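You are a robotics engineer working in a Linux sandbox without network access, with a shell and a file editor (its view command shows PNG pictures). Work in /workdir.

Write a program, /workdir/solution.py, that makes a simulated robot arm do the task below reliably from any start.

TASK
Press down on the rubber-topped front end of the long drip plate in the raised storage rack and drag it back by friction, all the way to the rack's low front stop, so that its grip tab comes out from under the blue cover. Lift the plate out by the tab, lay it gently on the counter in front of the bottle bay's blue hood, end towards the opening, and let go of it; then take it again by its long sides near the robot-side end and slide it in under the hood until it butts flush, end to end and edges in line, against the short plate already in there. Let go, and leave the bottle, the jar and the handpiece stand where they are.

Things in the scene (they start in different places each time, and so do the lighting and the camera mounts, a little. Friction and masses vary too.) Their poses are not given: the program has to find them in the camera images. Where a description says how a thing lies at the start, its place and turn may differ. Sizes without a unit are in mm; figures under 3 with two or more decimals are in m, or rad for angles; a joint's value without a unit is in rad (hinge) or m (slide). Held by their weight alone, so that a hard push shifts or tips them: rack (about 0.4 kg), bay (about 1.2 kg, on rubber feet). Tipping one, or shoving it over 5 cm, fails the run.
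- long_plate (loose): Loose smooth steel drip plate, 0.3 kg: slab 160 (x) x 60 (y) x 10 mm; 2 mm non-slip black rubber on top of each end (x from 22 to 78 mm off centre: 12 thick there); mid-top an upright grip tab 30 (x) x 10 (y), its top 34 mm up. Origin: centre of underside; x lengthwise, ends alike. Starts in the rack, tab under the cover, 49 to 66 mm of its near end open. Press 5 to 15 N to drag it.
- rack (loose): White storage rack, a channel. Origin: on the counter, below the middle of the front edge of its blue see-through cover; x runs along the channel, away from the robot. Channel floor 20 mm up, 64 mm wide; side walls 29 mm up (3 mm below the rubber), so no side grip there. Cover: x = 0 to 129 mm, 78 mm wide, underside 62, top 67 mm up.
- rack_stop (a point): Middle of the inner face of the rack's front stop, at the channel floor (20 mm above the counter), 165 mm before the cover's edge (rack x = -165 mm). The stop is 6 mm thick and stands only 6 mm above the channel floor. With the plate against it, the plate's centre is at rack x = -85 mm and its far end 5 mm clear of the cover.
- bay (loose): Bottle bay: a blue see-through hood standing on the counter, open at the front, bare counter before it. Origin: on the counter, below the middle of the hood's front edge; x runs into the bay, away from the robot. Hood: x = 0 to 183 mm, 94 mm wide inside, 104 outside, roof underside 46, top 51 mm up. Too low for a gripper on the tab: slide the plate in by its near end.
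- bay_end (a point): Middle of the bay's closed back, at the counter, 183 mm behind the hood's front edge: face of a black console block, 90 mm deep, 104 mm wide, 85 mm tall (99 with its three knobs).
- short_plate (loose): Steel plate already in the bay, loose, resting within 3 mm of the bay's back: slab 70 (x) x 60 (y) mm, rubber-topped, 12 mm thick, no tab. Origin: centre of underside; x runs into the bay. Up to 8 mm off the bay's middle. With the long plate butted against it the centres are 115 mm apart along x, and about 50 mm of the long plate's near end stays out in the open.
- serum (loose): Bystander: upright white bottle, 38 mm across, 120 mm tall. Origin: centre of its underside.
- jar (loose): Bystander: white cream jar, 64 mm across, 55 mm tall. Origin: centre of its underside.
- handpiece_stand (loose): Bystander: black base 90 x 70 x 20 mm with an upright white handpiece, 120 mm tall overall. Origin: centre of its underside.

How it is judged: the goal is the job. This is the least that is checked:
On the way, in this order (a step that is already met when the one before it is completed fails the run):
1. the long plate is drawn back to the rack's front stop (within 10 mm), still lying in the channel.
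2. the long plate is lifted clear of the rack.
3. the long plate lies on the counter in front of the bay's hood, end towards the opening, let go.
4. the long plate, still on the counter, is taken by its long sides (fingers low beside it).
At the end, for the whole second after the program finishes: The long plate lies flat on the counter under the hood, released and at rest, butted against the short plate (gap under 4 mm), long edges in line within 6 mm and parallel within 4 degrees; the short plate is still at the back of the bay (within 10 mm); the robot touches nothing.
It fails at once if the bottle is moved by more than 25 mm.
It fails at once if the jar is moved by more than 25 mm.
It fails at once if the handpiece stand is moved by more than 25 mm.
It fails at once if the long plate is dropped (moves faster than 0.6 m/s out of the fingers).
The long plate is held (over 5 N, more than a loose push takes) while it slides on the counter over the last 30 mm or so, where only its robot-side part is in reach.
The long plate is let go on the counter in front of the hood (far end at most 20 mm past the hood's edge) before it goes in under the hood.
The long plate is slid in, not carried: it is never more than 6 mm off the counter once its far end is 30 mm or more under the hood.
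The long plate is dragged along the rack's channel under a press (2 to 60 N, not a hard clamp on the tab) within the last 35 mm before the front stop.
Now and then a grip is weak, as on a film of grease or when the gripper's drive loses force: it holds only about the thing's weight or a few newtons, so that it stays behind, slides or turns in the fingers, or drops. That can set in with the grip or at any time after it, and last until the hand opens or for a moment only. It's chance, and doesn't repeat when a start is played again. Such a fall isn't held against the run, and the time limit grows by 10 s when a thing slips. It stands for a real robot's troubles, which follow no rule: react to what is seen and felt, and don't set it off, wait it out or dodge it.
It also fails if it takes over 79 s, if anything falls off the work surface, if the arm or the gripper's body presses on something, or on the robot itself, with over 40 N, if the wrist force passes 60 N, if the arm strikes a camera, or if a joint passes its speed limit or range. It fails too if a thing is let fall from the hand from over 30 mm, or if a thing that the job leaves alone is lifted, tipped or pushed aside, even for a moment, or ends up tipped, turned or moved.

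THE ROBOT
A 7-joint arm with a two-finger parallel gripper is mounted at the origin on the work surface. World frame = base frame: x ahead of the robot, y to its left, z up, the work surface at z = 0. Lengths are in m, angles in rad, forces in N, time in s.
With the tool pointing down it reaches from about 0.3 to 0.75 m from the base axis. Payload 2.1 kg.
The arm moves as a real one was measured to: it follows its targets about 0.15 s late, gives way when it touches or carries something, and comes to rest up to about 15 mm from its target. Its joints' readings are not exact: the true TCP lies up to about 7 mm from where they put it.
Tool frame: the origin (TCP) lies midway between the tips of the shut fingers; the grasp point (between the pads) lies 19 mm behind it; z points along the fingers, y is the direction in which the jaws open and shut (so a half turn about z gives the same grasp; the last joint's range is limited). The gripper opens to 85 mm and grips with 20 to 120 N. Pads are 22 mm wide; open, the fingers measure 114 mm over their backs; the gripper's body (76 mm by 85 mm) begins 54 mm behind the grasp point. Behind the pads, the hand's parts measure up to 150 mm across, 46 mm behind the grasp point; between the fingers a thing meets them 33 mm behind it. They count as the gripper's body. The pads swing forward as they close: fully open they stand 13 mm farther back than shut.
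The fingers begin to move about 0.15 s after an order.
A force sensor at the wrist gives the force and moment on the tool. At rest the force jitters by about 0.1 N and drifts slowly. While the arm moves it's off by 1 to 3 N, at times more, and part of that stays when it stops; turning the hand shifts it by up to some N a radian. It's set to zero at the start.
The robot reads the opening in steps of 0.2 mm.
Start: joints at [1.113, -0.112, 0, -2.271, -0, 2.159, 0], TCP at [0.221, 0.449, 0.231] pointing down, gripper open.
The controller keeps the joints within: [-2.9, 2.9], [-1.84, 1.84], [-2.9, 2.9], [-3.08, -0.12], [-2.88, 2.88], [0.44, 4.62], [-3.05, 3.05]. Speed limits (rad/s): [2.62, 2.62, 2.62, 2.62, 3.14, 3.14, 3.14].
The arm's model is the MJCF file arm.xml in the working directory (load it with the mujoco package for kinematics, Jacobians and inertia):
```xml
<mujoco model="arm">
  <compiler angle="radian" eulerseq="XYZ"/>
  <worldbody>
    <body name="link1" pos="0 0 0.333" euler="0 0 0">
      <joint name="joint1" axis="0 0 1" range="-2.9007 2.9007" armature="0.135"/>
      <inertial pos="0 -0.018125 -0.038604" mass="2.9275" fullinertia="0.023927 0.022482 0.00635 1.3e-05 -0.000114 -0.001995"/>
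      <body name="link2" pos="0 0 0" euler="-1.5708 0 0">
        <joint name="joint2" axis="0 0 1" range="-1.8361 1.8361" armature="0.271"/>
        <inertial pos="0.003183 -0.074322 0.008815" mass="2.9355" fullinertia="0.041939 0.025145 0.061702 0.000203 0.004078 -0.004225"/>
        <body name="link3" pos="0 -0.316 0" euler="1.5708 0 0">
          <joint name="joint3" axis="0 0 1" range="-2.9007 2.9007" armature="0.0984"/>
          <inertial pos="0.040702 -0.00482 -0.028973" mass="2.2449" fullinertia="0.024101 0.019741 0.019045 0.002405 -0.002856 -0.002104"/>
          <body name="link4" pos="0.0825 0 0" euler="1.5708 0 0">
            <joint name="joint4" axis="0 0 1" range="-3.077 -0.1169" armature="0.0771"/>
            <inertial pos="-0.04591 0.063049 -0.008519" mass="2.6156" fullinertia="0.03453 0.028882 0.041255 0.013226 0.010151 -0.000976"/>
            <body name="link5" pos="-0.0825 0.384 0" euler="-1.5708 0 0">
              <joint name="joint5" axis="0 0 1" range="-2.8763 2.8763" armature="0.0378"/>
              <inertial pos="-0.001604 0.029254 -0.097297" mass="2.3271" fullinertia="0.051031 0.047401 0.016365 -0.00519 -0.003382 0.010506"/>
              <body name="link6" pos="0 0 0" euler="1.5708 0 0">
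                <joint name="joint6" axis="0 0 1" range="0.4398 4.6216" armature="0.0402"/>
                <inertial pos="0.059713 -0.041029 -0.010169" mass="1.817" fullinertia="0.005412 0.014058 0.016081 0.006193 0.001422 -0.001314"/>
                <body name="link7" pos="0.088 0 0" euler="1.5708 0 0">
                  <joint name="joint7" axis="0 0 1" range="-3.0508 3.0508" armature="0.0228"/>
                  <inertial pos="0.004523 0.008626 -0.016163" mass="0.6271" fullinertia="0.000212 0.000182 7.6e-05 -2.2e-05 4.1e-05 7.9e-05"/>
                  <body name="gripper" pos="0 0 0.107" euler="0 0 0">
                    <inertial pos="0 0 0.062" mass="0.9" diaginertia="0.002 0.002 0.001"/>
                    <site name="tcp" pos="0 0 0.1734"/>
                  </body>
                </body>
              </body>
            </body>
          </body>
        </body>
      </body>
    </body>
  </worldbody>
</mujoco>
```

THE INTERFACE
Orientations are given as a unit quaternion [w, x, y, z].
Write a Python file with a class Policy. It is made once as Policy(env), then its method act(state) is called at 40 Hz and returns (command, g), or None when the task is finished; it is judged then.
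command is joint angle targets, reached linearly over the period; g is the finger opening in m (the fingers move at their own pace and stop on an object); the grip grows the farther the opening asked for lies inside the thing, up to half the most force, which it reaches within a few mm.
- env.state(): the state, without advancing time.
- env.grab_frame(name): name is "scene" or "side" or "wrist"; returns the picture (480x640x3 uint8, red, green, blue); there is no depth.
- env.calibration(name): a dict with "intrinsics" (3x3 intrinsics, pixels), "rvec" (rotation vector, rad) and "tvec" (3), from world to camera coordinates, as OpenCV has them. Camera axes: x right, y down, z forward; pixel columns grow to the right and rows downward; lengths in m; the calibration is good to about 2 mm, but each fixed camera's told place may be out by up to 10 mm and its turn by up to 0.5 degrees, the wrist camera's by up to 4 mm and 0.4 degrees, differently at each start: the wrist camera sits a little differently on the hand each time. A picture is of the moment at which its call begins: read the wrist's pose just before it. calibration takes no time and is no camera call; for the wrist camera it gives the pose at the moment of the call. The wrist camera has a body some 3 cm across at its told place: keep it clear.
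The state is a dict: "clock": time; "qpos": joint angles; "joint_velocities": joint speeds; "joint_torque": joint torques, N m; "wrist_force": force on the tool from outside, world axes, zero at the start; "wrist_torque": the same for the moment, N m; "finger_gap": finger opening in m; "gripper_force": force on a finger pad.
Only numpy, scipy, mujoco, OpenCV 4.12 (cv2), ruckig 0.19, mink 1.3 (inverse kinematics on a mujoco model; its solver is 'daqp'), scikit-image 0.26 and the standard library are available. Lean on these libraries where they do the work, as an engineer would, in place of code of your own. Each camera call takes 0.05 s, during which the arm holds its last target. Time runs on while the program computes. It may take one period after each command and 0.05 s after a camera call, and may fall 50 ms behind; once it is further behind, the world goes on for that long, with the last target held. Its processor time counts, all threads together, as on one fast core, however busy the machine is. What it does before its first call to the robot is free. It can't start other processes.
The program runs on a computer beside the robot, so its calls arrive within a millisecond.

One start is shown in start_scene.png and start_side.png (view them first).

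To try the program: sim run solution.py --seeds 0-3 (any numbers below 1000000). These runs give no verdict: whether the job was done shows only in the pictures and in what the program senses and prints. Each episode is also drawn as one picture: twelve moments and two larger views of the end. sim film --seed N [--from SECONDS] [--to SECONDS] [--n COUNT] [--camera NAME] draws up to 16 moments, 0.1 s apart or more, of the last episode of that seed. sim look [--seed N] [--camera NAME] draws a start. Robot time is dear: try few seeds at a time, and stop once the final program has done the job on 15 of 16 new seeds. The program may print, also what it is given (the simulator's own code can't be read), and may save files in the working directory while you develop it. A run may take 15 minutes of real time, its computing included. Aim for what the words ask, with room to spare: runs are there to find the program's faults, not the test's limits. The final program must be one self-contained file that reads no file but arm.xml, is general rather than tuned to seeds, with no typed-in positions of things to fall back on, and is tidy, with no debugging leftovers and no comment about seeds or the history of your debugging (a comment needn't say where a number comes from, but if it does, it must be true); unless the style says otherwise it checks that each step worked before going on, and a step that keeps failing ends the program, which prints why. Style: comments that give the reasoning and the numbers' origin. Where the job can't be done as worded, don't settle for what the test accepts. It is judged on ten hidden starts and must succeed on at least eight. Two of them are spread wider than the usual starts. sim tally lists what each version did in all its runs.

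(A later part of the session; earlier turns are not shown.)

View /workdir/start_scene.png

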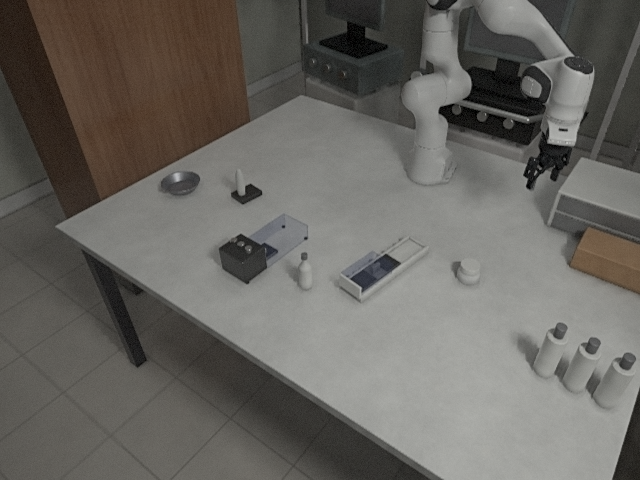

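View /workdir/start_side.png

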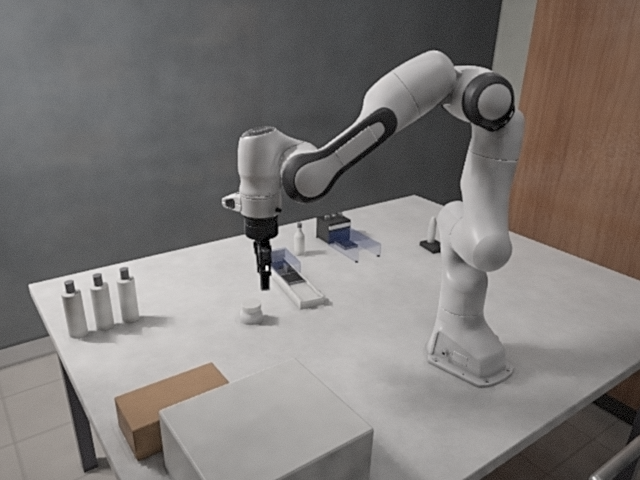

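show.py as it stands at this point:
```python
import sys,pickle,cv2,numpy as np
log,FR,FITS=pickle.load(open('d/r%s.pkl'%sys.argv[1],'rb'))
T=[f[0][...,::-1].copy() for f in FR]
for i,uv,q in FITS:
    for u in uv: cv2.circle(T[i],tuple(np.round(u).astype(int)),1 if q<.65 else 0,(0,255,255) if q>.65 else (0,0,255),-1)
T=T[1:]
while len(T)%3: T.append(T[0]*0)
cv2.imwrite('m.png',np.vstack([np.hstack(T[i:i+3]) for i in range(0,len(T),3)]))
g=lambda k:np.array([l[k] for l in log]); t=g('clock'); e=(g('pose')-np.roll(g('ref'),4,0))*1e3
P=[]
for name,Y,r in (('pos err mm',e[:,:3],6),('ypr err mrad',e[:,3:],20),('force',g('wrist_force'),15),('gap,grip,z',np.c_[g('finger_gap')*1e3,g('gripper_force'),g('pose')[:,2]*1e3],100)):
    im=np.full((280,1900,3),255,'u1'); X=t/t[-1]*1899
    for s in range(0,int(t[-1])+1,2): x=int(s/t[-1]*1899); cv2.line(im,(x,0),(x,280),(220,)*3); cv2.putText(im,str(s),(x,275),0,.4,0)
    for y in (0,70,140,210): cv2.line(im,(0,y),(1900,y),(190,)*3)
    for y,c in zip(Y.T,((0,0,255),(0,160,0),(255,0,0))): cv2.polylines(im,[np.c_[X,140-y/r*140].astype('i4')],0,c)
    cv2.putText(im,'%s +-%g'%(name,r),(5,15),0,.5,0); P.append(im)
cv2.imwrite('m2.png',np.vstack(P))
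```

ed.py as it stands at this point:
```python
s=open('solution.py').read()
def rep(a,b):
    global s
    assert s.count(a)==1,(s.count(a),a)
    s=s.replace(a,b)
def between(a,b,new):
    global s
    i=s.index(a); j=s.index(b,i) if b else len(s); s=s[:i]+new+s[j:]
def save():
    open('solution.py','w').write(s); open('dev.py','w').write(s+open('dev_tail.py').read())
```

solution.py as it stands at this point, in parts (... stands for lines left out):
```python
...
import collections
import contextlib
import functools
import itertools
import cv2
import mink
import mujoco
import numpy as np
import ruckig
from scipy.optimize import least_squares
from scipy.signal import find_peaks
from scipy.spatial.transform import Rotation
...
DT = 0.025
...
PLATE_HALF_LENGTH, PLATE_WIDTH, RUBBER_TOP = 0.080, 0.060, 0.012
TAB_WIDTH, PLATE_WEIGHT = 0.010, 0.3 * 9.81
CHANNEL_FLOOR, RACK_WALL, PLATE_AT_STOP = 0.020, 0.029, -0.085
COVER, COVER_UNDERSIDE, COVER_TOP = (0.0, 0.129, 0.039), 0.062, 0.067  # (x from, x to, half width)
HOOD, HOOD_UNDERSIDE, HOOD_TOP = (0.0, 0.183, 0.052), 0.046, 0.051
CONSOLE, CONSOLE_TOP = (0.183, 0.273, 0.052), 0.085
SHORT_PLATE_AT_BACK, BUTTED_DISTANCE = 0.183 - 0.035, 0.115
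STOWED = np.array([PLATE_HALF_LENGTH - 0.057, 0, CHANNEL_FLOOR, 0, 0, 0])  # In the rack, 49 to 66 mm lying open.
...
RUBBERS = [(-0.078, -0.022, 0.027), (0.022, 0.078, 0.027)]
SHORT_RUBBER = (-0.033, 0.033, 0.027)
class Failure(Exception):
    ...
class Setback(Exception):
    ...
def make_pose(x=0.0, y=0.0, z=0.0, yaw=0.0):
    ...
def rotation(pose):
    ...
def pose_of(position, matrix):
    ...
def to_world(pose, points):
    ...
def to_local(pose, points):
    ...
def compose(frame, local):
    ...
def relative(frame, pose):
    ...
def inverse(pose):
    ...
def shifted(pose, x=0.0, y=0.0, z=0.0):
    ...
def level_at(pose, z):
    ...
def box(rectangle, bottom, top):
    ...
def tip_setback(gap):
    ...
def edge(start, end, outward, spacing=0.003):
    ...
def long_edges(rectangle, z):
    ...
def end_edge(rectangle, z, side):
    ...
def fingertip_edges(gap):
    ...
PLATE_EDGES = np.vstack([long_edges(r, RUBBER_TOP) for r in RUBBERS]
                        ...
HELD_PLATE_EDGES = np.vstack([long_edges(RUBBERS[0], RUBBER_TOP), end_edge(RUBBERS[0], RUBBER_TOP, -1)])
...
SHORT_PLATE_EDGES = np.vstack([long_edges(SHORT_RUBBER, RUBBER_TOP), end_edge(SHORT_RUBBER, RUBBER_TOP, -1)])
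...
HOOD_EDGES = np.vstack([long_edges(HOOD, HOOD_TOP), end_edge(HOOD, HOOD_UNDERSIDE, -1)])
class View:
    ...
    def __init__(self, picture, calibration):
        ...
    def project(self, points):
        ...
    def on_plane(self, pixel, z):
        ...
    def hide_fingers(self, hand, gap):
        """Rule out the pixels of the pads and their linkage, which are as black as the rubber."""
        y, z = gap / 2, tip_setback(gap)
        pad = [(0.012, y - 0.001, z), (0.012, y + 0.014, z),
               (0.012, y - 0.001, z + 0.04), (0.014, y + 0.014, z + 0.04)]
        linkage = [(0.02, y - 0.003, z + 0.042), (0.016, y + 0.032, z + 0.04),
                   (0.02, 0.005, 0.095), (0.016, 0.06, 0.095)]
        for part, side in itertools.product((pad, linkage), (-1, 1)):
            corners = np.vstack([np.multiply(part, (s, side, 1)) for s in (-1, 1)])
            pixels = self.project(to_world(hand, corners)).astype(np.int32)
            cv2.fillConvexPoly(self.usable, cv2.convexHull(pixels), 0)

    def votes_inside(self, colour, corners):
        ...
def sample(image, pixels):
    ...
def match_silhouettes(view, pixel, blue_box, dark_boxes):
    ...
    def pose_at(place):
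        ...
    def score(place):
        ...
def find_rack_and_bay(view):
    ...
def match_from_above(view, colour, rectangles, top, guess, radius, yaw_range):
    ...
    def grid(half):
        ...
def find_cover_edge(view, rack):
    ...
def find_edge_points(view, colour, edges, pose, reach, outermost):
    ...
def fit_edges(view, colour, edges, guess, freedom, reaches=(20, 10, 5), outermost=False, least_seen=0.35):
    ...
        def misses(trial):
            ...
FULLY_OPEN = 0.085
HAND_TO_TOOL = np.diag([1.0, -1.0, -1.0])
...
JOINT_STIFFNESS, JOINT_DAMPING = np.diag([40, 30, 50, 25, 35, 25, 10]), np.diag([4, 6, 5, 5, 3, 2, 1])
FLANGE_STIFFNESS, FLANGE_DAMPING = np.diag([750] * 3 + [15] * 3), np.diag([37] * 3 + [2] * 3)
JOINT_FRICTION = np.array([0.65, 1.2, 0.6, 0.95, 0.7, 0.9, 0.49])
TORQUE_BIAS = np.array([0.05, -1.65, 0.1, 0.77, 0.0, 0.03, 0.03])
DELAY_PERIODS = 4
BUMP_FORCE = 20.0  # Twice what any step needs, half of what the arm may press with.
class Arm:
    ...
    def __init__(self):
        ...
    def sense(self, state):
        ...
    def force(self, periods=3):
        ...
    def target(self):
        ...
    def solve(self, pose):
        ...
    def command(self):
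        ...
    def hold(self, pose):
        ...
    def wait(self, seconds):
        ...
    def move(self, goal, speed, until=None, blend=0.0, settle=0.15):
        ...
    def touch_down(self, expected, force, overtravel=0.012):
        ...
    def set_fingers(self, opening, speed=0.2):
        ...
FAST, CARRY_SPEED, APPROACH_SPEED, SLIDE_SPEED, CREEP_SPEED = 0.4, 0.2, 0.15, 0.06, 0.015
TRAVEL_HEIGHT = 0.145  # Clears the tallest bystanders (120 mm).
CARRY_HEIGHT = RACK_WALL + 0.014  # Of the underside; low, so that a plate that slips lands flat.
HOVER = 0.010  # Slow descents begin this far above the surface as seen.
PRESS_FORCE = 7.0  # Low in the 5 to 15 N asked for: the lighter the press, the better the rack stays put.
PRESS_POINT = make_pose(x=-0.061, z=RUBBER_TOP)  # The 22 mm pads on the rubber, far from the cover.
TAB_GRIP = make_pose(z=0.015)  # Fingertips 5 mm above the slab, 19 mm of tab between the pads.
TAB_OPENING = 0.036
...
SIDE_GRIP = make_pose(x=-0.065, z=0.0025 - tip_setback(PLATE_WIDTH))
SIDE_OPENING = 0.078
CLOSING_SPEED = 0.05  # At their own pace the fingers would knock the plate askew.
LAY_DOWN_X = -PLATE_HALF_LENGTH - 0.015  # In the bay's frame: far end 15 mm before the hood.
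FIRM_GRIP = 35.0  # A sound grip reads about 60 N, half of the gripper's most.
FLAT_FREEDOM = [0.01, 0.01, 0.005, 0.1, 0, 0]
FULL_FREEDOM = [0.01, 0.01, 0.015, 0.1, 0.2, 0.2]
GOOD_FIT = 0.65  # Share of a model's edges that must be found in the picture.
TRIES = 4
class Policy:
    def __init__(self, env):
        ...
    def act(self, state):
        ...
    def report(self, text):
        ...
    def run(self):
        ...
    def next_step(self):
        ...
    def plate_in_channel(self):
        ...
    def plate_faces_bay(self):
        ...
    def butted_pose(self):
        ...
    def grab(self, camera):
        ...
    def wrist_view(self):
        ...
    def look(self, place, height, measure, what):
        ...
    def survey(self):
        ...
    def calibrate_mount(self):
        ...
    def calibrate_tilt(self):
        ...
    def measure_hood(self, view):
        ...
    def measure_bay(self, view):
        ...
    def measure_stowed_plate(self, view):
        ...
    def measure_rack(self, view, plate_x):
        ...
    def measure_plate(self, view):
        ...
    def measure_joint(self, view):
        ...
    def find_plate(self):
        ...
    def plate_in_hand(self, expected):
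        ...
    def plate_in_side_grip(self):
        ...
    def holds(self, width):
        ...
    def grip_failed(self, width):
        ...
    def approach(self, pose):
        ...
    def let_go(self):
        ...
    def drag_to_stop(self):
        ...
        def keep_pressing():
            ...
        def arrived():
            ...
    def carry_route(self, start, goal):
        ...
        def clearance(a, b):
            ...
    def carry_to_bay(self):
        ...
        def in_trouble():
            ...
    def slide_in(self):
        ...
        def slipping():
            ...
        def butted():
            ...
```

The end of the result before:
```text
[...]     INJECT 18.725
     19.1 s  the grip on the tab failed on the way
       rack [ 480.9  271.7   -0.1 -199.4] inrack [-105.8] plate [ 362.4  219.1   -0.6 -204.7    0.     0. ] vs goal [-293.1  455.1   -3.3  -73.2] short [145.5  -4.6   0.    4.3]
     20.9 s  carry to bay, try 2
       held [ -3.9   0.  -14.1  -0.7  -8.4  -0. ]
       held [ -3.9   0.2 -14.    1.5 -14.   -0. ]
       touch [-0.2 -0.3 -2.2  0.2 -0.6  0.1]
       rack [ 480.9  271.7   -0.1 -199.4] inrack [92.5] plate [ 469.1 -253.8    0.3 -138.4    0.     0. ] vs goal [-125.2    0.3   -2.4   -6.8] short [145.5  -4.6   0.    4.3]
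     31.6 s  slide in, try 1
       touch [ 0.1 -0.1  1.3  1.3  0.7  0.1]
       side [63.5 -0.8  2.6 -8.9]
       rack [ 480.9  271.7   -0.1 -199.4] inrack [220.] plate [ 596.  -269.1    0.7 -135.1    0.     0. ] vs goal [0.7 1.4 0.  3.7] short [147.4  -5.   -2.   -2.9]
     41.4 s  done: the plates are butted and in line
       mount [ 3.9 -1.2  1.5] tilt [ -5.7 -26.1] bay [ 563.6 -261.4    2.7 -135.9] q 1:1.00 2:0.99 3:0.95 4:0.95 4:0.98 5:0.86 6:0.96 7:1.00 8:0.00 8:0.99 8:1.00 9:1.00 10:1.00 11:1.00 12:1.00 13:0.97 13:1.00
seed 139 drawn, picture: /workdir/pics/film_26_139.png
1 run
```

```bash
cd /workdir; sed 's/relative(s.rack,s.arm.pose)\[1\])>0.008/relative(s.rack,s.arm.target)[1])>0.002/' fb.py > fc.py; sim run fc.py --seeds 134 | tee o.txt; python show.py $(awk '$1=="id"{print $2}' o.txt)
```

View /workdir/m.png

```text
seed 134: ran (40.34 s, 0.12 s of it while the program computed)
  peaks (forces smoothed over 0.04 s; joint_speed as a share of its limit): {'wrist_N': 14.05, 'joint_speed': 0.45}
  printed:
    id 77716
       rack [ 506.2 -270.1    1.5   75.8] inrack [19.] plate [ 525.2 -268.6   21.5   75.8    0.     0. ] vs goal [ -24.9 -358.    18.6   45.6] short [144.8   5.3   0.   -2.1]
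      6.1 s  drag to stop, try 1
       touch [ 0.2  0.4  0.3  0.  -0.1  0.1]
       rack [ 506.7 -269.5    1.4   75.8] inrack [-86.4] plate [ 420.6 -276.1   21.4   75.8    0.     0. ] vs goal [-129.7 -362.3   18.5   45.6] short [144.8   5.3   0.   -2.1]
     12.8 s  carry to bay, try 1
       held [  2.8   0.2 -15.7  -5.1   2.7  -0. ]
    INJECT 17.1417
     17.6 s  the grip on the tab failed on the way
       rack [ 506.7 -269.5    1.4   75.8] inrack [-100.4] plate [ 400.1 -191.3    0.9    4.5    0.     0. ] vs goal [-147.6 -276.9   -2.   -25.7] short [144.8   5.3   0.   -2.1]
     19.3 s  carry to bay, try 2
       held [  2.2   0.2 -15.3  -4.1  -2.9  -0. ]
       held [  2.3  -0.  -15.5  -5.5   0.4  -0. ]
       touch [ 1.   0.4 -2.5  0.1 -2.7  0.1]
       rack [ 506.7 -269.5    1.4   75.8] inrack [-63.4] plate [416.   87.3   0.8  24.9   0.    0. ] vs goal [-123.2    1.1   -2.1   -5.3] short [144.8   5.3   0.   -2.1]
     29.2 s  slide in, try 1
       touch [ 0.1 -0.3 -0.   0.4  0.7 -0.3]
       side [62.8 -0.   2.6 -1.1]
       rack [ 506.7 -269.5    1.4   75.8] inrack [62.4] plate [541.9  91.1   1.1  20.9   0.    0. ] vs goal [ 0.2  1.   0.  -3.4] short [147.3   4.7  -1.8  -8. ]
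     38.9 s  done: the plates are butted and in line
       mount [-0.1 -2.9 -2.3] tilt [  4.2 -30.9] bay [509.6  83.5   2.9  32.3] q 1:1.00 2:0.98 3:0.99 4:0.98 4:1.00 5:0.97 6:1.00 7:0.98 8:0.00 8:1.00 8:1.00 9:1.00 10:1.00 11:0.94 12:1.00 13:0.86 13:1.00
seed 134 drawn, picture: /workdir/pics/film_27_134.png
1 run
```

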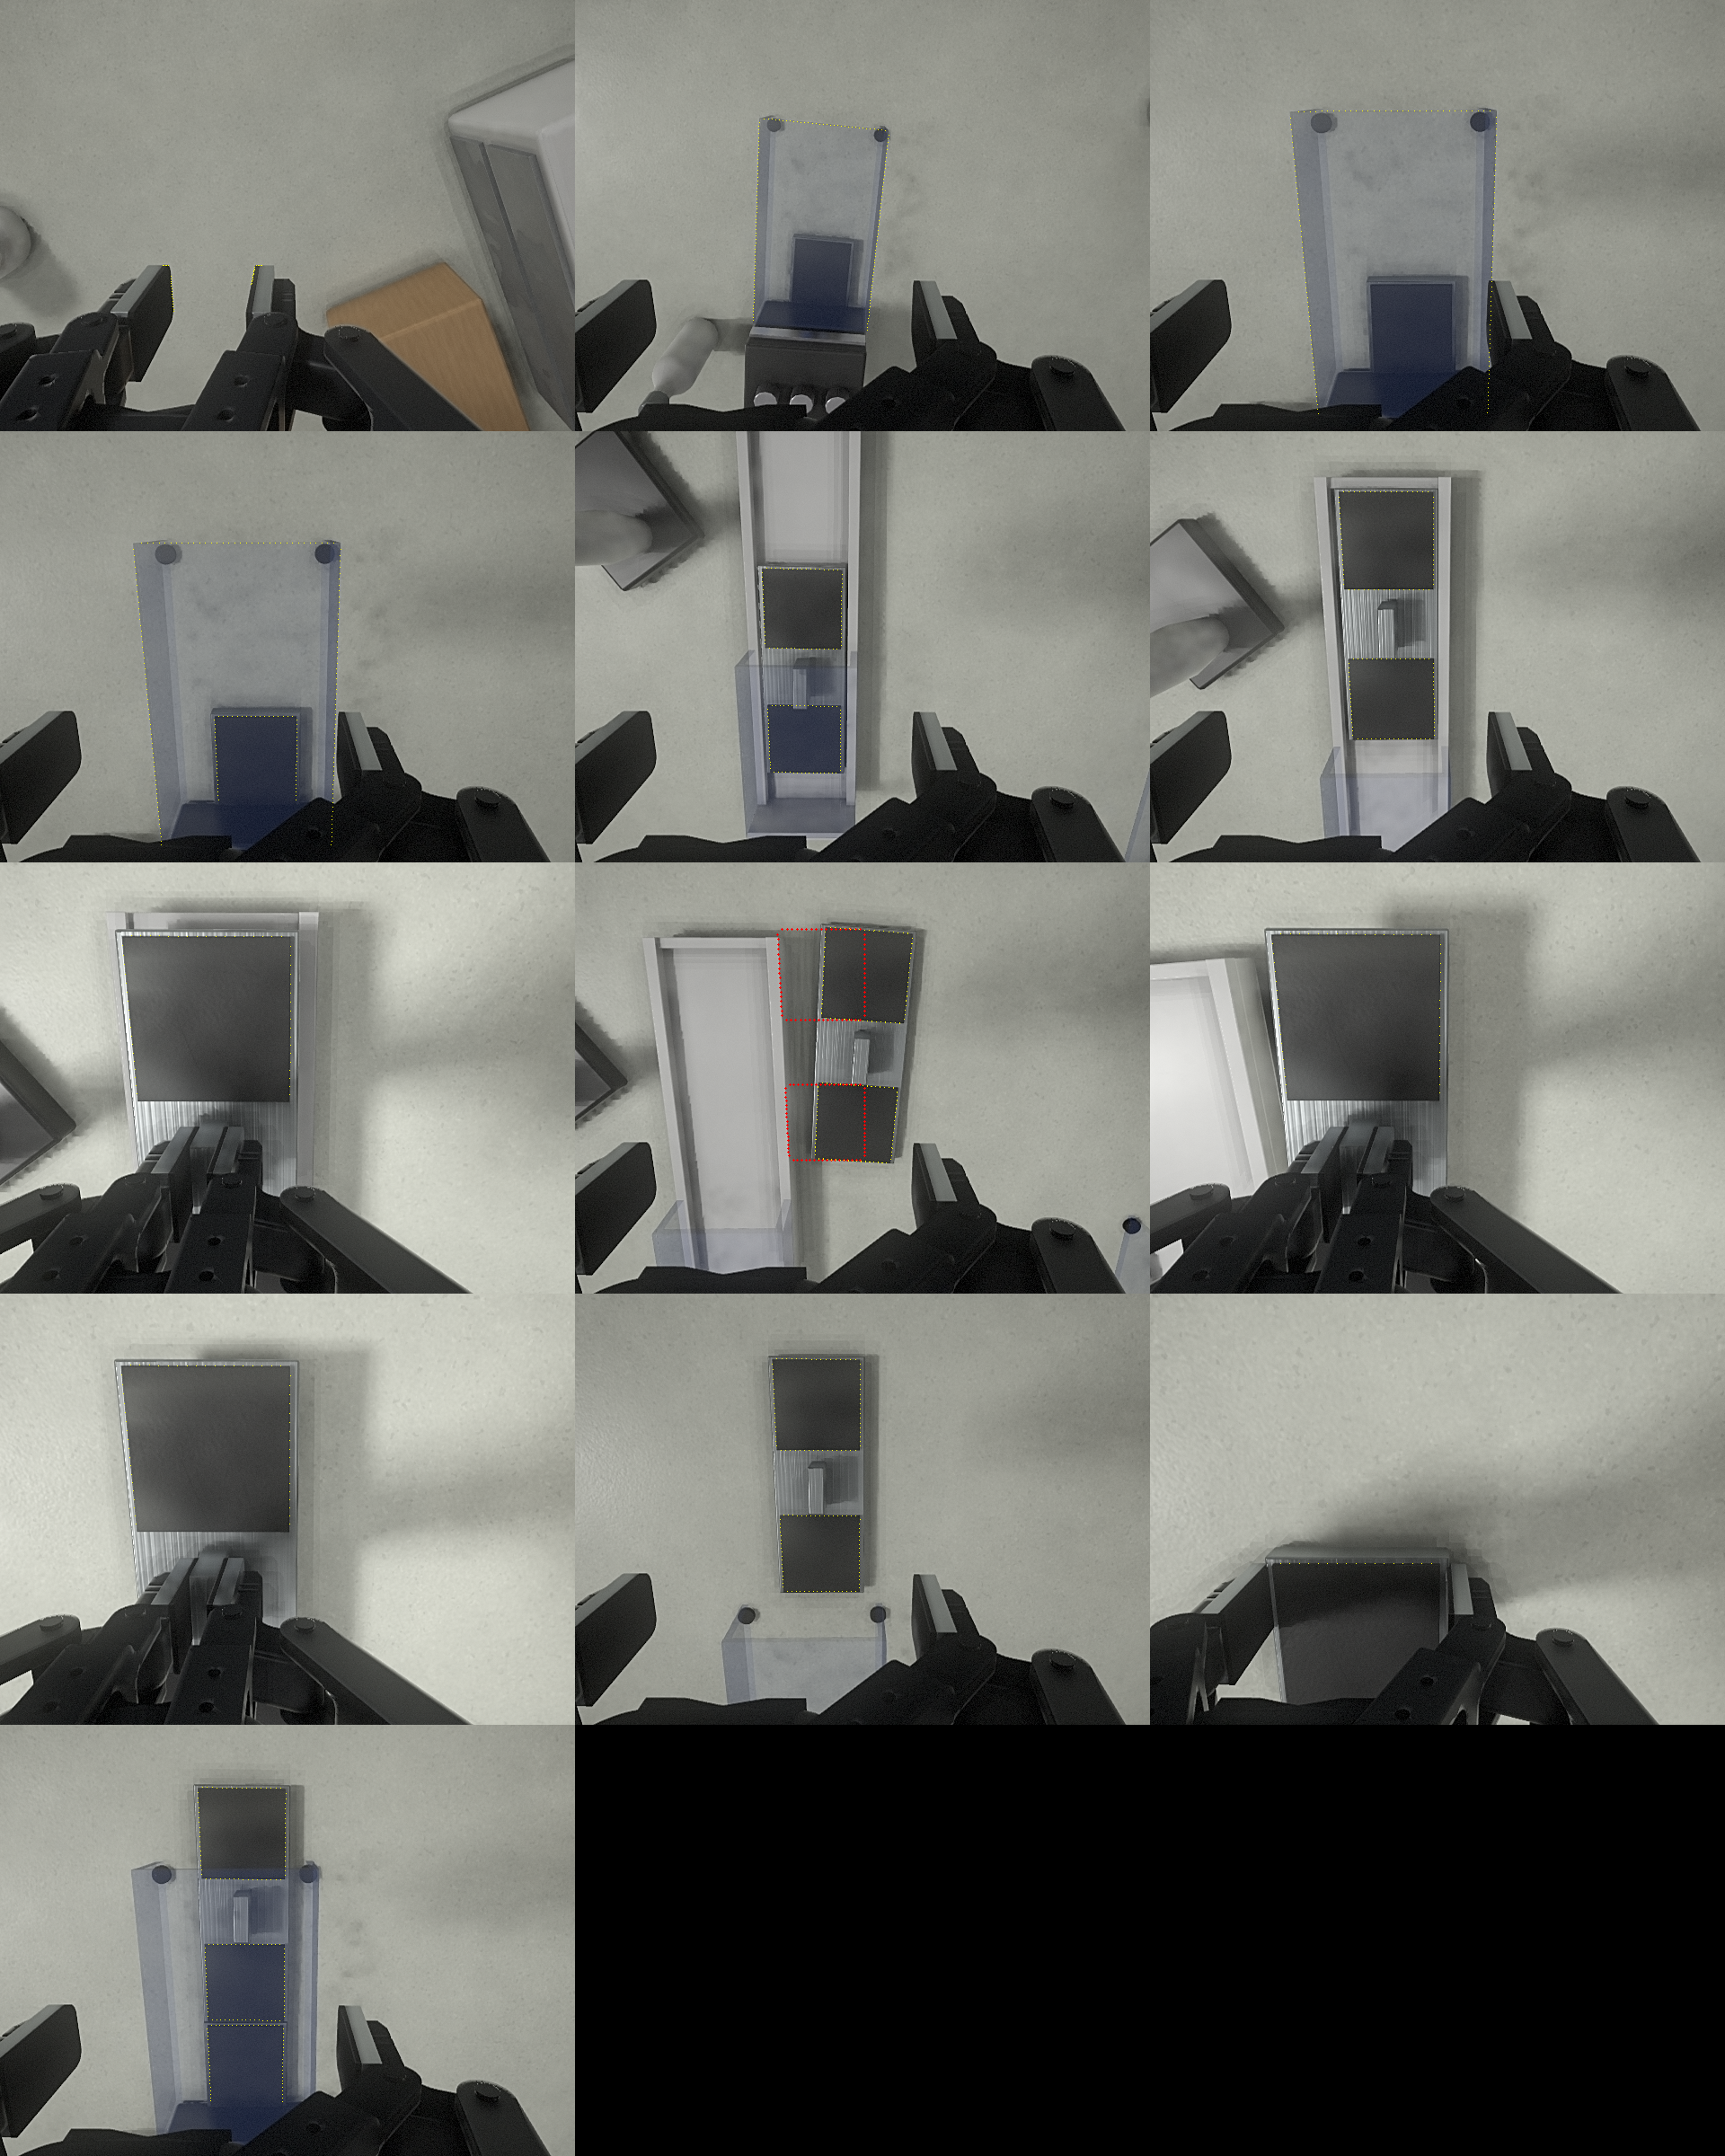

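```bash
cd /workdir; python - <<'E'
from ed import *
rep('''            cv2.fillConvexPoly(self.usable, cv2.convexHull(pixels), 0)
''','''            cv2.fillConvexPoly(self.usable, cv2.convexHull(pixels), 0)
        self.usable[-35:] = 0  # With some mounts the gripper's body shows along the bottom.
''')
save()
E
cat dev.py > fd.py; cat >> fd.py <<'E'
Policy.fault=lambda s,r:(r[0],.0135) if 16.97<s.arm.state['clock']<17.2 else r
E
sim run fd.py --seeds 134; python show.py 77716; python -c "
import cv2; m=cv2.imread('m.png'); cv2.imwrite('m.png',m[960:1920])"; sed -n '/^# -* task/,$p' solution.py
```

View /workdir/m.png

```text
seed 134: ran (55.21 s, 0.13 s of it while the program computed)
  peaks (forces smoothed over 0.04 s; joint_speed as a share of its limit): {'wrist_N': 13.74, 'joint_speed': 0.45}
  printed:
    id 77716
       rack [ 506.7 -270.     1.4   75.9] inrack [18.5] plate [ 525.2 -268.6   21.4   75.9    0.     0. ] vs goal [ -25.  -358.    18.6   45.4] short [144.8   5.3   0.   -1.8]
      6.1 s  drag to stop, try 1
       touch [0.1 0.5 0.2 0.1 0.2 0.4]
       rack [ 506.7 -269.5    1.3   76. ] inrack [-85.8] plate [ 421.2 -276.    21.3   76.     0.     0. ] vs goal [-129.2 -362.2   18.5   45.6] short [144.8   5.3   0.   -1.8]
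     12.8 s  carry to bay, try 1
       held [  2.9   0.2 -15.6  -4.9   3.8  -0. ]
     17.4 s  the grip on the tab failed on the way
       rack [ 506.7 -269.5    1.3   76. ] inrack [-108.7] plate [ 395.7 -243.7   30.9   58.5    0.     0. ] vs goal [-153.6 -329.1   28.1   28. ] short [144.8   5.3   0.   -1.8]
     19.3 s  carry to bay, try 2
       held [  2.6   0.3 -16.3  -7.1   3.9  -0. ]
     24.1 s  the grip on the tab failed on the way
       touch [  0.9  -1.  -46.4   2.1  -8.7  -5.3]
       rack [ 506.7 -269.5    1.3   76. ] inrack [-114.9] plate [ 382.5 -152.4    1.5   46.9    0.     0. ] vs goal [-164.1 -237.5   -1.3   16.4] short [144.8   5.3   0.   -1.8]
     28.8 s  carry to bay, try 3
     32.0 s  no firm grip on the tab
       touch [ 0.6 -0.1 -5.2 -1.9 -1.7 -0.4]
       rack [ 506.7 -269.5    1.3   76. ] inrack [-114.2] plate [ 383.3 -152.2    1.4   34.4    0.     0. ] vs goal [-163.3 -237.3   -1.4    4. ] short [144.8   5.3   0.   -1.8]
     34.4 s  carry to bay, try 4
       held [  2.5   0.2 -15.7  -3.3  -7.8  -0. ]
       held [  2.5   0.1 -15.8  -3.5  -7.1  -0. ]
       touch [ 0.4  0.3 -1.9  0.1 -1.3 -0.2]
       rack [ 506.7 -269.5    1.3   76. ] inrack [-62.9] plate [416.5  87.5   1.4  22.7   0.    0. ] vs goal [-122.8    1.2   -1.3   -7.7] short [144.8   5.3   0.   -1.8]
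     44.0 s  slide in, try 1
       touch [-0.  -0.3 -0.6 -0.8  0.9  0. ]
       side [62.8 -0.1  2.6 -2.2]
       rack [ 506.7 -269.5    1.3   76. ] inrack [62.5] plate [541.9  91.1   1.   20.7   0.    0. ] vs goal [ 0.1  0.5  0.  -0.6] short [147.3   4.7  -1.8 -11.1]
     53.8 s  done: the plates are butted and in line
       mount [-0.2 -2.9 -2.3] tilt [  4.5 -31.2] bay [509.7  83.5   2.8  32.3] q 1:1.00 2:0.99 3:1.00 4:0.99 4:1.00 5:0.97 6:1.00 7:0.96 8:0.99 9:1.00 10:1.00 11:0.99 12:1.00 13:1.00 14:1.00 15:1.00 16:0.86 16:0.96
seed 134 drawn, picture: /workdir/pics/film_28_134.png
1 run
# ----------------------------------------------------------------------------------------- task

FAST, CARRY_SPEED, APPROACH_SPEED, SLIDE_SPEED, CREEP_SPEED = 0.4, 0.2, 0.15, 0.06, 0.015
TRAVEL_HEIGHT = 0.145  # Clears the tallest bystanders (120 mm).
CARRY_HEIGHT = RACK_WALL + 0.014  # Of the underside; low, so that a plate that slips lands flat.
HOVER = 0.010  # Slow descents begin this far above the surface as seen.

PRESS_FORCE = 7.0  # Low in the 5 to 15 N asked for: the lighter the press, the better the rack stays put.
PRESS_POINT = make_pose(x=-0.061, z=RUBBER_TOP)  # The 22 mm pads on the rubber, far from the cover.
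TAB_GRIP = make_pose(z=0.015)  # Fingertips 5 mm above the slab, 19 mm of tab between the pads.
TAB_OPENING = 0.036
# Pads 4 mm in from the near end, which leaves them 21 mm short of the hood; tips 2.5 mm above the counter.
SIDE_GRIP = make_pose(x=-0.065, z=0.0025 - tip_setback(PLATE_WIDTH))
SIDE_OPENING = 0.078
CLOSING_SPEED = 0.05  # At their own pace the fingers would knock the plate askew.
LAY_DOWN_X = -PLATE_HALF_LENGTH - 0.015  # In the bay's frame: far end 15 mm before the hood.
FIRM_GRIP = 35.0  # A sound grip reads about 60 N, half of the gripper's most.

FLAT_FREEDOM = [0.01, 0.01, 0.005, 0.1, 0, 0]
FULL_FREEDOM = [0.01, 0.01, 0.015, 0.1, 0.2, 0.2]
GOOD_FIT = 0.65  # Share of a model's edges that must be found in the picture.
TRIES = 4


class Policy:
    def __init__(self, env):
        self.env = env
        self.arm = Arm()
        self.mount_error, self.sight_tilt = np.zeros(3), np.zeros(3)  # Both in the hand's frame.
        self.rack = self.rack_at_start = self.bay = self.short_plate = self.plate = None
        self.felt_above_seen = 0.0
        self.program = self.run()

    def act(self, state):
        self.arm.sense(state)
        try:
            next(self.program)
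        except StopIteration:
            return None
        except (Failure, Setback) as reason:
            self.report(f"giving up: {reason}")
            return None
        return self.arm.command()

    def report(self, text):
        print(f"{self.arm.state['clock']:5.1f} s  {text}")

    def run(self):
        yield from self.survey()
        tries = collections.Counter()
        while step := self.next_step():
            name = step.__name__.replace("_", " ")
            tries[name] += 1
            if tries[name] > TRIES:
                raise Failure(f"'{name}' has not worked in {TRIES} tries")
            self.report(f"{name}, try {tries[name]}")
            try:
                yield from step()
            except Setback as reason:
                self.report(reason)
                yield from self.let_go()
            yield from self.find_plate()
        self.report("done: the plates are butted and in line")

    def next_step(self):
        """What the plate's place calls for, or None when the job is done. The limits are tighter than asked."""
        if self.plate_in_channel():
            if relative(self.rack, self.plate)[0] < PLATE_AT_STOP + 0.003:
                return self.carry_to_bay
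            if np.linalg.norm(relative(self.rack_at_start, self.rack)[:2]) > 0.025:
                raise Failure("the rack comes along with the plate")
            return self.drag_to_stop
        if not self.plate_faces_bay():
            return self.carry_to_bay
        x, y, _, yaw = relative(self.butted_pose(), self.plate)[:4]
        step_at_joint = y + PLATE_HALF_LENGTH * yaw
        if x < -0.0025 or max(abs(y), abs(step_at_joint)) > 0.003 or abs(yaw) > np.radians(2):
            return self.slide_in
        return None

    def plate_in_channel(self):
        x, y, z, *angles = relative(self.rack, self.plate)
        return abs(x) < 0.1 and abs(y) < 0.01 and abs(z - CHANNEL_FLOOR) < 0.007 and max(np.abs(angles)) < 0.1

    def plate_faces_bay(self):
        x, y, z, yaw, *tilt = relative(self.bay, self.plate)
        flat = abs(z) < 0.01 and max(np.abs(tilt)) < 0.01
        under_hood = x + PLATE_HALF_LENGTH * np.cos(yaw) > 0 and abs(y) < HOOD[2]
        return flat and (under_hood or (x > LAY_DOWN_X - 0.03 and abs(y) < 0.02 and abs(yaw) < 0.1))

    def butted_pose(self):
        return shifted(self.short_plate, -BUTTED_DISTANCE)

    # Looking

    def grab(self, camera):
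        calibration = self.env.calibration(camera)
        return View(self.env.grab_frame(camera), calibration)

    def wrist_view(self):
        view = self.grab("wrist")
        hand = self.arm.pose
        # The tilt is undone by a shear about the TCP, which leaves the fingertips and level things as seen.
        shear = np.eye(3)
        shear[:, 2] += rotation(level_at(hand, 0)) @ self.sight_tilt
        view.eye = hand[:3] + shear @ (view.eye - to_world(hand, self.mount_error))
        view.turn = view.turn @ np.linalg.inv(shear)
        view.hide_fingers(hand, self.arm.state["finger_gap"])
        return view

    def look(self, place, height, measure, what):
        """Measure something from above a place; if that fails, try from other viewpoints."""
        arm = self.arm
        arm.touching, arm.push = False, np.zeros(3)
        if arm.target[2] < TRAVEL_HEIGHT - 0.02:
            yield from arm.move(level_at(arm.target, TRAVEL_HEIGHT), FAST, blend=0.05)
        arm.opening = FULLY_OPEN
        for x, y, z in ((0, 0, 0), (-0.01, -0.02, 0.07), (-0.02, 0.02, 0.16)):
            yield from arm.move(shifted(level_at(place, height), x, y, z), FAST, settle=0.25)
            if arm.state["finger_gap"] < FULLY_OPEN - 0.002:
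                yield from arm.set_fingers(FULLY_OPEN)
            if measure(self.wrist_view()):
                return
        raise Failure(f"cannot make out {what} in the wrist camera")

    def survey(self):
        for camera in ("scene", "scene", "side"):
            if found := find_rack_and_bay(self.grab(camera)):
                self.rack, self.bay = found
                break
        else:
            raise Failure("cannot find the rack and the bay")
        yield from self.calibrate_mount()
        yield from self.calibrate_tilt()
        yield from self.look(shifted(self.bay, 0.06), 0.135, self.measure_bay, "the short plate")
        yield from self.look(self.rack, 0.19, self.measure_stowed_plate, "the plate in the rack")
        self.rack_at_start = self.rack

    def calibrate_mount(self):
        """Find the wrist camera's true place on the hand from the fingertips, held over bare counter."""
        arm = self.arm
        yield from arm.set_fingers(0.03)
        seen, quality = fit_edges(self.grab("wrist"), "dark", fingertip_edges(arm.state["finger_gap"]),
                                  arm.pose, [0.004] * 3 + [0] * 3, (24, 12, 5), outermost=True)
        error = relative(arm.pose, seen)[:3]
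        if quality > GOOD_FIT and np.linalg.norm(error) < 0.008:
            self.mount_error = error
        else:
            self.report("fingertips not made out; using the wrist camera's told place")

    def calibrate_tilt(self):
        """Errors of the mount and of the joint readings tilt the line of sight, so that a thing seems
        to wander as the camera sinks. The hood, seen from two heights, tells by how much."""
        sightings = []
        for height in (0.27, 0.135):
            yield from self.look(shifted(self.bay, 0.06), height, self.measure_hood, "the bay's hood")
            sightings.append(np.r_[self.bay[:2], self.arm.pose[2]])
        x, y, rise = (sightings[0] - sightings[1]) @ rotation(self.bay)
        self.sight_tilt = np.clip(np.array([x, y, 0]) / rise, -0.06, 0.06)

    def measure_hood(self, view):
        guess = match_from_above(view, "blue", [HOOD], HOOD_TOP, level_at(self.bay, 0), 0.06, 0.36)
        bay, quality = fit_edges(view, "blue", HOOD_EDGES, guess, FLAT_FREEDOM, outermost=True)
        if quality > GOOD_FIT:
            self.bay = bay
        return quality > GOOD_FIT

    def measure_bay(self, view):
        if not self.measure_hood(view):
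            return False
        # The hood, being larger, gives the better height, so the short plate's is kept fixed.
        short_plate, quality = fit_edges(view, "dark", SHORT_PLATE_EDGES, shifted(self.bay, SHORT_PLATE_AT_BACK),
                                         [0.003, 0.008, 0, 0.05, 0, 0])
        if quality < GOOD_FIT:
            return False
        self.short_plate = short_plate
        return True

    def measure_stowed_plate(self, view):
        guess = match_from_above(view, "dark", RUBBERS, RUBBER_TOP, compose(self.rack, STOWED), 0.06, 0.48)
        self.plate, quality = fit_edges(view, "dark", PLATE_EDGES, guess, FLAT_FREEDOM)
        return quality > GOOD_FIT and self.measure_rack(view, STOWED[0])

    def measure_rack(self, view, plate_x):
        """The white rack hardly shows, but the plate in its channel gives its axis to 2 mm."""
        rack = find_cover_edge(view, shifted(self.plate, -plate_x, 0, -CHANNEL_FLOOR))
        if rack is not None:
            self.rack = rack
        return rack is not None

    def measure_plate(self, view):
        """Find the plate where it was left or, if it has fallen, nearby at any turn and tilt."""
        # One rubber alone is nearly square and leaves the turn open, so both must be seen.
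        fit = functools.partial(fit_edges, view, "dark", PLATE_EDGES, least_seen=0.7)
        expected = level_at(self.plate, self.plate[2])
        plate, quality = fit(expected, FLAT_FREEDOM, (10, 6, 4))
        if quality < 0.85:
            expected[3] = self.bay[3]  # The ends are alike: keep within a quarter turn of the bay.
            guess = match_from_above(view, "dark", RUBBERS, RUBBER_TOP, expected, 0.14, 1.56)
            plate, quality = max((plate, quality), fit(guess, FLAT_FREEDOM), key=lambda result: result[1])
            tilted, tilted_quality = fit(guess, FULL_FREEDOM, (20, 14, 8, 5))
            if tilted_quality > quality and max(abs(tilted[4:])) > 0.09:  # Level plates show up to 0.05.
                plate, quality = tilted, tilted_quality
        if quality < GOOD_FIT:
            return False
        self.plate = plate
        if self.plate_in_channel():
            return self.measure_rack(view, relative(self.rack, plate)[0])
        if self.plate_faces_bay() and relative(self.butted_pose(), plate)[0] > -0.015:
            return self.measure_joint(view)
        return True

    def measure_joint(self, view):
        """See the short plate in the same picture and at the same height, so that camera errors cancel."""
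        short_plate, quality = fit_edges(view, "dark", SHORT_PLATE_EDGES, level_at(self.short_plate, self.plate[2]),
                                         [0.003, 0.005, 0, 0.05, 0, 0], (10, 6, 4))
        if quality > GOOD_FIT:
            self.short_plate = short_plate
        return quality > GOOD_FIT

    def find_plate(self):
        yield from self.look(shifted(self.plate, 0.01), 0.155, self.measure_plate, "the long plate")

    def plate_in_hand(self, expected):
        """The held plate's pose in the hand, from the rubber on its near end. The pads allow it no roll."""
        hand = self.arm.pose
        plate, quality = fit_edges(self.wrist_view(), "dark", HELD_PLATE_EDGES, compose(hand, expected),
                                   FULL_FREEDOM[:5] + [0], (36, 20, 10, 5))
        if quality < GOOD_FIT:
            raise Setback("the plate is not where it should be in the hand")
        return relative(hand, plate)

    def plate_in_side_grip(self):
        """The plate's pose in the hand, from its near edge. The soft pads do not square it up."""
        hand = self.arm.pose
        near_edge = end_edge(RUBBERS[0], RUBBER_TOP, -1)
        near_edge[:, :3] = to_local(SIDE_GRIP, near_edge[:, :3])  # The plate turns about the pads.
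        seen, quality = fit_edges(self.wrist_view(), "dark", near_edge, hand, [0.005, 0, 0, 0.05, 0, 0])
        return compose(relative(hand, seen if quality > GOOD_FIT else hand), inverse(SIDE_GRIP))

    # Handling

    def holds(self, width):
        return abs(self.arm.state["finger_gap"] - width) < 0.004

    def grip_failed(self, width):
        return not self.holds(width) or self.arm.state["gripper_force"] < FIRM_GRIP

    def approach(self, pose):
        """Go above a pose, then straight down to it."""
        yield from self.arm.move(level_at(pose, TRAVEL_HEIGHT - 0.02), FAST, blend=0.012)
        yield from self.arm.move(pose, APPROACH_SPEED, settle=0.2)

    def let_go(self):
        """Free the hand after a setback; a plate that still hangs by its tab is set down first."""
        arm = self.arm
        yield from arm.wait(0.3)
        if self.holds(TAB_WIDTH):
            with contextlib.suppress(Setback):
                yield from arm.touch_down(arm.target, PLATE_WEIGHT + 2, overtravel=arm.target[2])
            self.plate = shifted(arm.pose, z=-TAB_GRIP[2])
        arm.push = np.zeros(3)
        if arm.state["finger_gap"] > 0.004:
            yield from arm.set_fingers(min(arm.state["finger_gap"] + 0.02, FULLY_OPEN))

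    def drag_to_stop(self):
        arm = self.arm
        arm.opening = 0.0
        start = compose(self.plate, PRESS_POINT)
        yield from self.approach(shifted(start, z=HOVER))
        unloaded = arm.force(6)[2]
        yield from arm.touch_down(start, 3.0)
        self.felt_above_seen = arm.pose[2] - start[2]

        def keep_pressing():
            shortfall = PRESS_FORCE - (arm.force()[2] - unloaded)
            arm.push[2] = np.clip(arm.push[2] - 3 * DT * shortfall, -2 * PRESS_FORCE, 0)

        arm.push[2] = -PRESS_FORCE / 2
        for _ in arm.wait(0.4):
            keep_pressing()
            yield

        # The rack slides on the counter under little more force than the plate does in the channel, so the
        # stop cannot be felt. The hand goes the distance seen, plus 1.5 mm to be sure of reaching it.
        origin = np.r_[arm.pose[:3], arm.target[3:]]
        distance = relative(self.rack, self.plate)[0] - PLATE_AT_STOP + 0.0015

        def arrived():
            keep_pressing()
            return relative(origin, arm.pose)[0] < -distance

        # Under this load the hand trails its target by some 6 mm, so the slow part aims past the end.
        if not (yield from arm.move(shifted(origin, -distance - 0.002), SLIDE_SPEED, arrived, blend=0.004)):
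            yield from arm.move(shifted(origin, -distance - 0.01), CREEP_SPEED, arrived)
        self.plate = shifted(self.plate, relative(origin, arm.pose)[0])
        arm.push = np.zeros(3)
        yield from arm.wait(0.15)

    def carry_route(self, start, goal):
        """Plate poses that back away from the rack, cross in front of both things and come up to the bay."""
        outline = np.array(list(itertools.product(np.linspace(-1, 1, 9) * PLATE_HALF_LENGTH,
                                                  (-PLATE_WIDTH / 2, PLATE_WIDTH / 2), [0])))

        def clearance(a, b):
            swept = np.linspace(to_world(a, outline), to_world(b, outline), 30).reshape(-1, 3)
            distances = []
            for frame, (x0, _, half) in ((self.rack, COVER), (self.bay, HOOD)):
                x, y, _ = to_local(frame, swept).T
                distances.append(np.maximum(x0 - x, abs(y) - half).min())
            return min(distances)

        retreats = sorted(itertools.product(np.arange(0.02, 0.15, 0.03), np.arange(0.01, 0.14, 0.03)), key=sum)
        for first, second in retreats:
            route = [shifted(start, -first), shifted(goal, -second)]
            if clearance(*route) > 0.018:
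                return route
        raise Setback("no clear way from the plate's place to the bay")

    def carry_to_bay(self):
        arm = self.arm
        arm.opening = TAB_OPENING
        grip = compose(self.plate, TAB_GRIP) + make_pose(z=self.felt_above_seen)
        yield from arm.move(level_at(shifted(grip, z=0.04), TRAVEL_HEIGHT - 0.02), FAST, blend=0.012)
        yield from arm.move(shifted(grip, z=0.03), APPROACH_SPEED, blend=0.01)
        yield from arm.move(grip, SLIDE_SPEED)
        arm.touching = True
        yield from arm.set_fingers(0.0, CLOSING_SPEED)
        if self.grip_failed(TAB_WIDTH):
            raise Setback("no firm grip on the tab")

        # Straight up: the far end is only 5 mm from the cover.
        arm.push[2] = PLATE_WEIGHT
        height = max(self.rack[2] + CARRY_HEIGHT, self.plate[2] + 0.02)
        yield from arm.move(level_at(grip, height + TAB_GRIP[2]), SLIDE_SPEED)
        arm.touching = False
        if self.grip_failed(TAB_WIDTH):
            raise Setback("the grip on the tab failed in lifting")
        held = self.plate_in_hand(-TAB_GRIP)
        if held[2] < -TAB_GRIP[2] - 0.006 or abs(held[4]) > 0.1:
            raise Setback("the tab slipped in lifting")

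        # The plate is laid on the short plate's axis, so that it can go in straight.
        goal = shifted(self.short_plate, LAY_DOWN_X - relative(self.bay, self.short_plate)[0])
        route = self.carry_route(level_at(grip, height), level_at(goal, height))

        def in_trouble():
            # With a weakened grip the plate is set down as soon as there is bare counter under it.
            off_rack = abs(relative(self.rack, arm.pose)[1]) > COVER[2] + PLATE_WIDTH
            return self.grip_failed(TAB_WIDTH) if off_rack else not self.holds(TAB_WIDTH)

        for pose, blend in zip(route + [shifted(goal, z=2 * HOVER)], (0.008, 0.008, 0)):
            hand = compose(pose, inverse(held))
            if (yield from arm.move(hand, CARRY_SPEED, in_trouble, blend)):
                self.plate = level_at(arm.pose, goal[2])
                raise Setback("the grip on the tab failed on the way")

        self.plate = goal
        hand = compose(goal, inverse(self.plate_in_hand(held)))
        yield from arm.move(hand + make_pose(z=self.felt_above_seen + 0.005), SLIDE_SPEED)
        yield from arm.touch_down(hand, PLATE_WEIGHT)
        arm.push = np.zeros(3)
        yield from arm.set_fingers(TAB_OPENING)

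    def slide_in(self):
        arm = self.arm
        arm.opening = SIDE_OPENING
        # The slab is only 10 mm thick, so the fingers feel for the counter before they close.
        grip = compose(self.plate, SIDE_GRIP)
        on_counter = level_at(grip, self.plate[2] - tip_setback(SIDE_OPENING))
        yield from self.approach(shifted(on_counter, z=HOVER))
        yield from arm.touch_down(on_counter, 3.0)
        counter = arm.pose[2] + tip_setback(SIDE_OPENING)
        if counter > self.plate[2] + 0.007:
            raise Setback("a finger landed on the plate")
        height = counter + SIDE_GRIP[2]
        arm.touching = False
        yield from arm.move(level_at(grip, height), SLIDE_SPEED)
        arm.touching = True
        yield from arm.set_fingers(PLATE_WIDTH - 0.01, CLOSING_SPEED)

        def slipping():
            return self.grip_failed(PLATE_WIDTH)

        if slipping():
            raise Setback("no firm grip on the plate's sides")
        held = self.plate_in_side_grip()

        # Line up first. A plate that is already nearly home is drawn back for a straight run of 45 mm.
        arm.push[2] = -1.0  # Keeps the plate on the counter.
        goal = level_at(compose(self.butted_pose(), inverse(held)), height)
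        lined_up = shifted(goal, min(relative(goal, grip)[0], -0.045))
        friction = []

        def butted():
            # 4 N over the sliding friction also seats the short plate, but does not shift the 1.2 kg bay.
            friction.append(-arm.force() @ rotation(goal)[:, 0])
            overshot = relative(goal, arm.pose)[0] > 0.007  # The pads are sliding on towards the hood.
            return slipping() or overshot or friction[-1] - np.median(friction) > 4.0

        # The last leg aims past the joint by about as much as the arm gives way.
        for pose, speed, until, blend in ((lined_up, SLIDE_SPEED, slipping, 0.0005),
                                          (shifted(goal, -0.008), SLIDE_SPEED, slipping, 0.008),
                                          (shifted(goal, 0.013), CREEP_SPEED, butted, 0)):
            if (yield from arm.move(pose, speed, until, blend)):
                break
        self.plate = level_at(compose(arm.pose, held), self.plate[2])
        if slipping():
            raise Setback("the grip on the plate's sides failed")
        arm.push = np.zeros(3)
        yield from arm.set_fingers(SIDE_OPENING)
```

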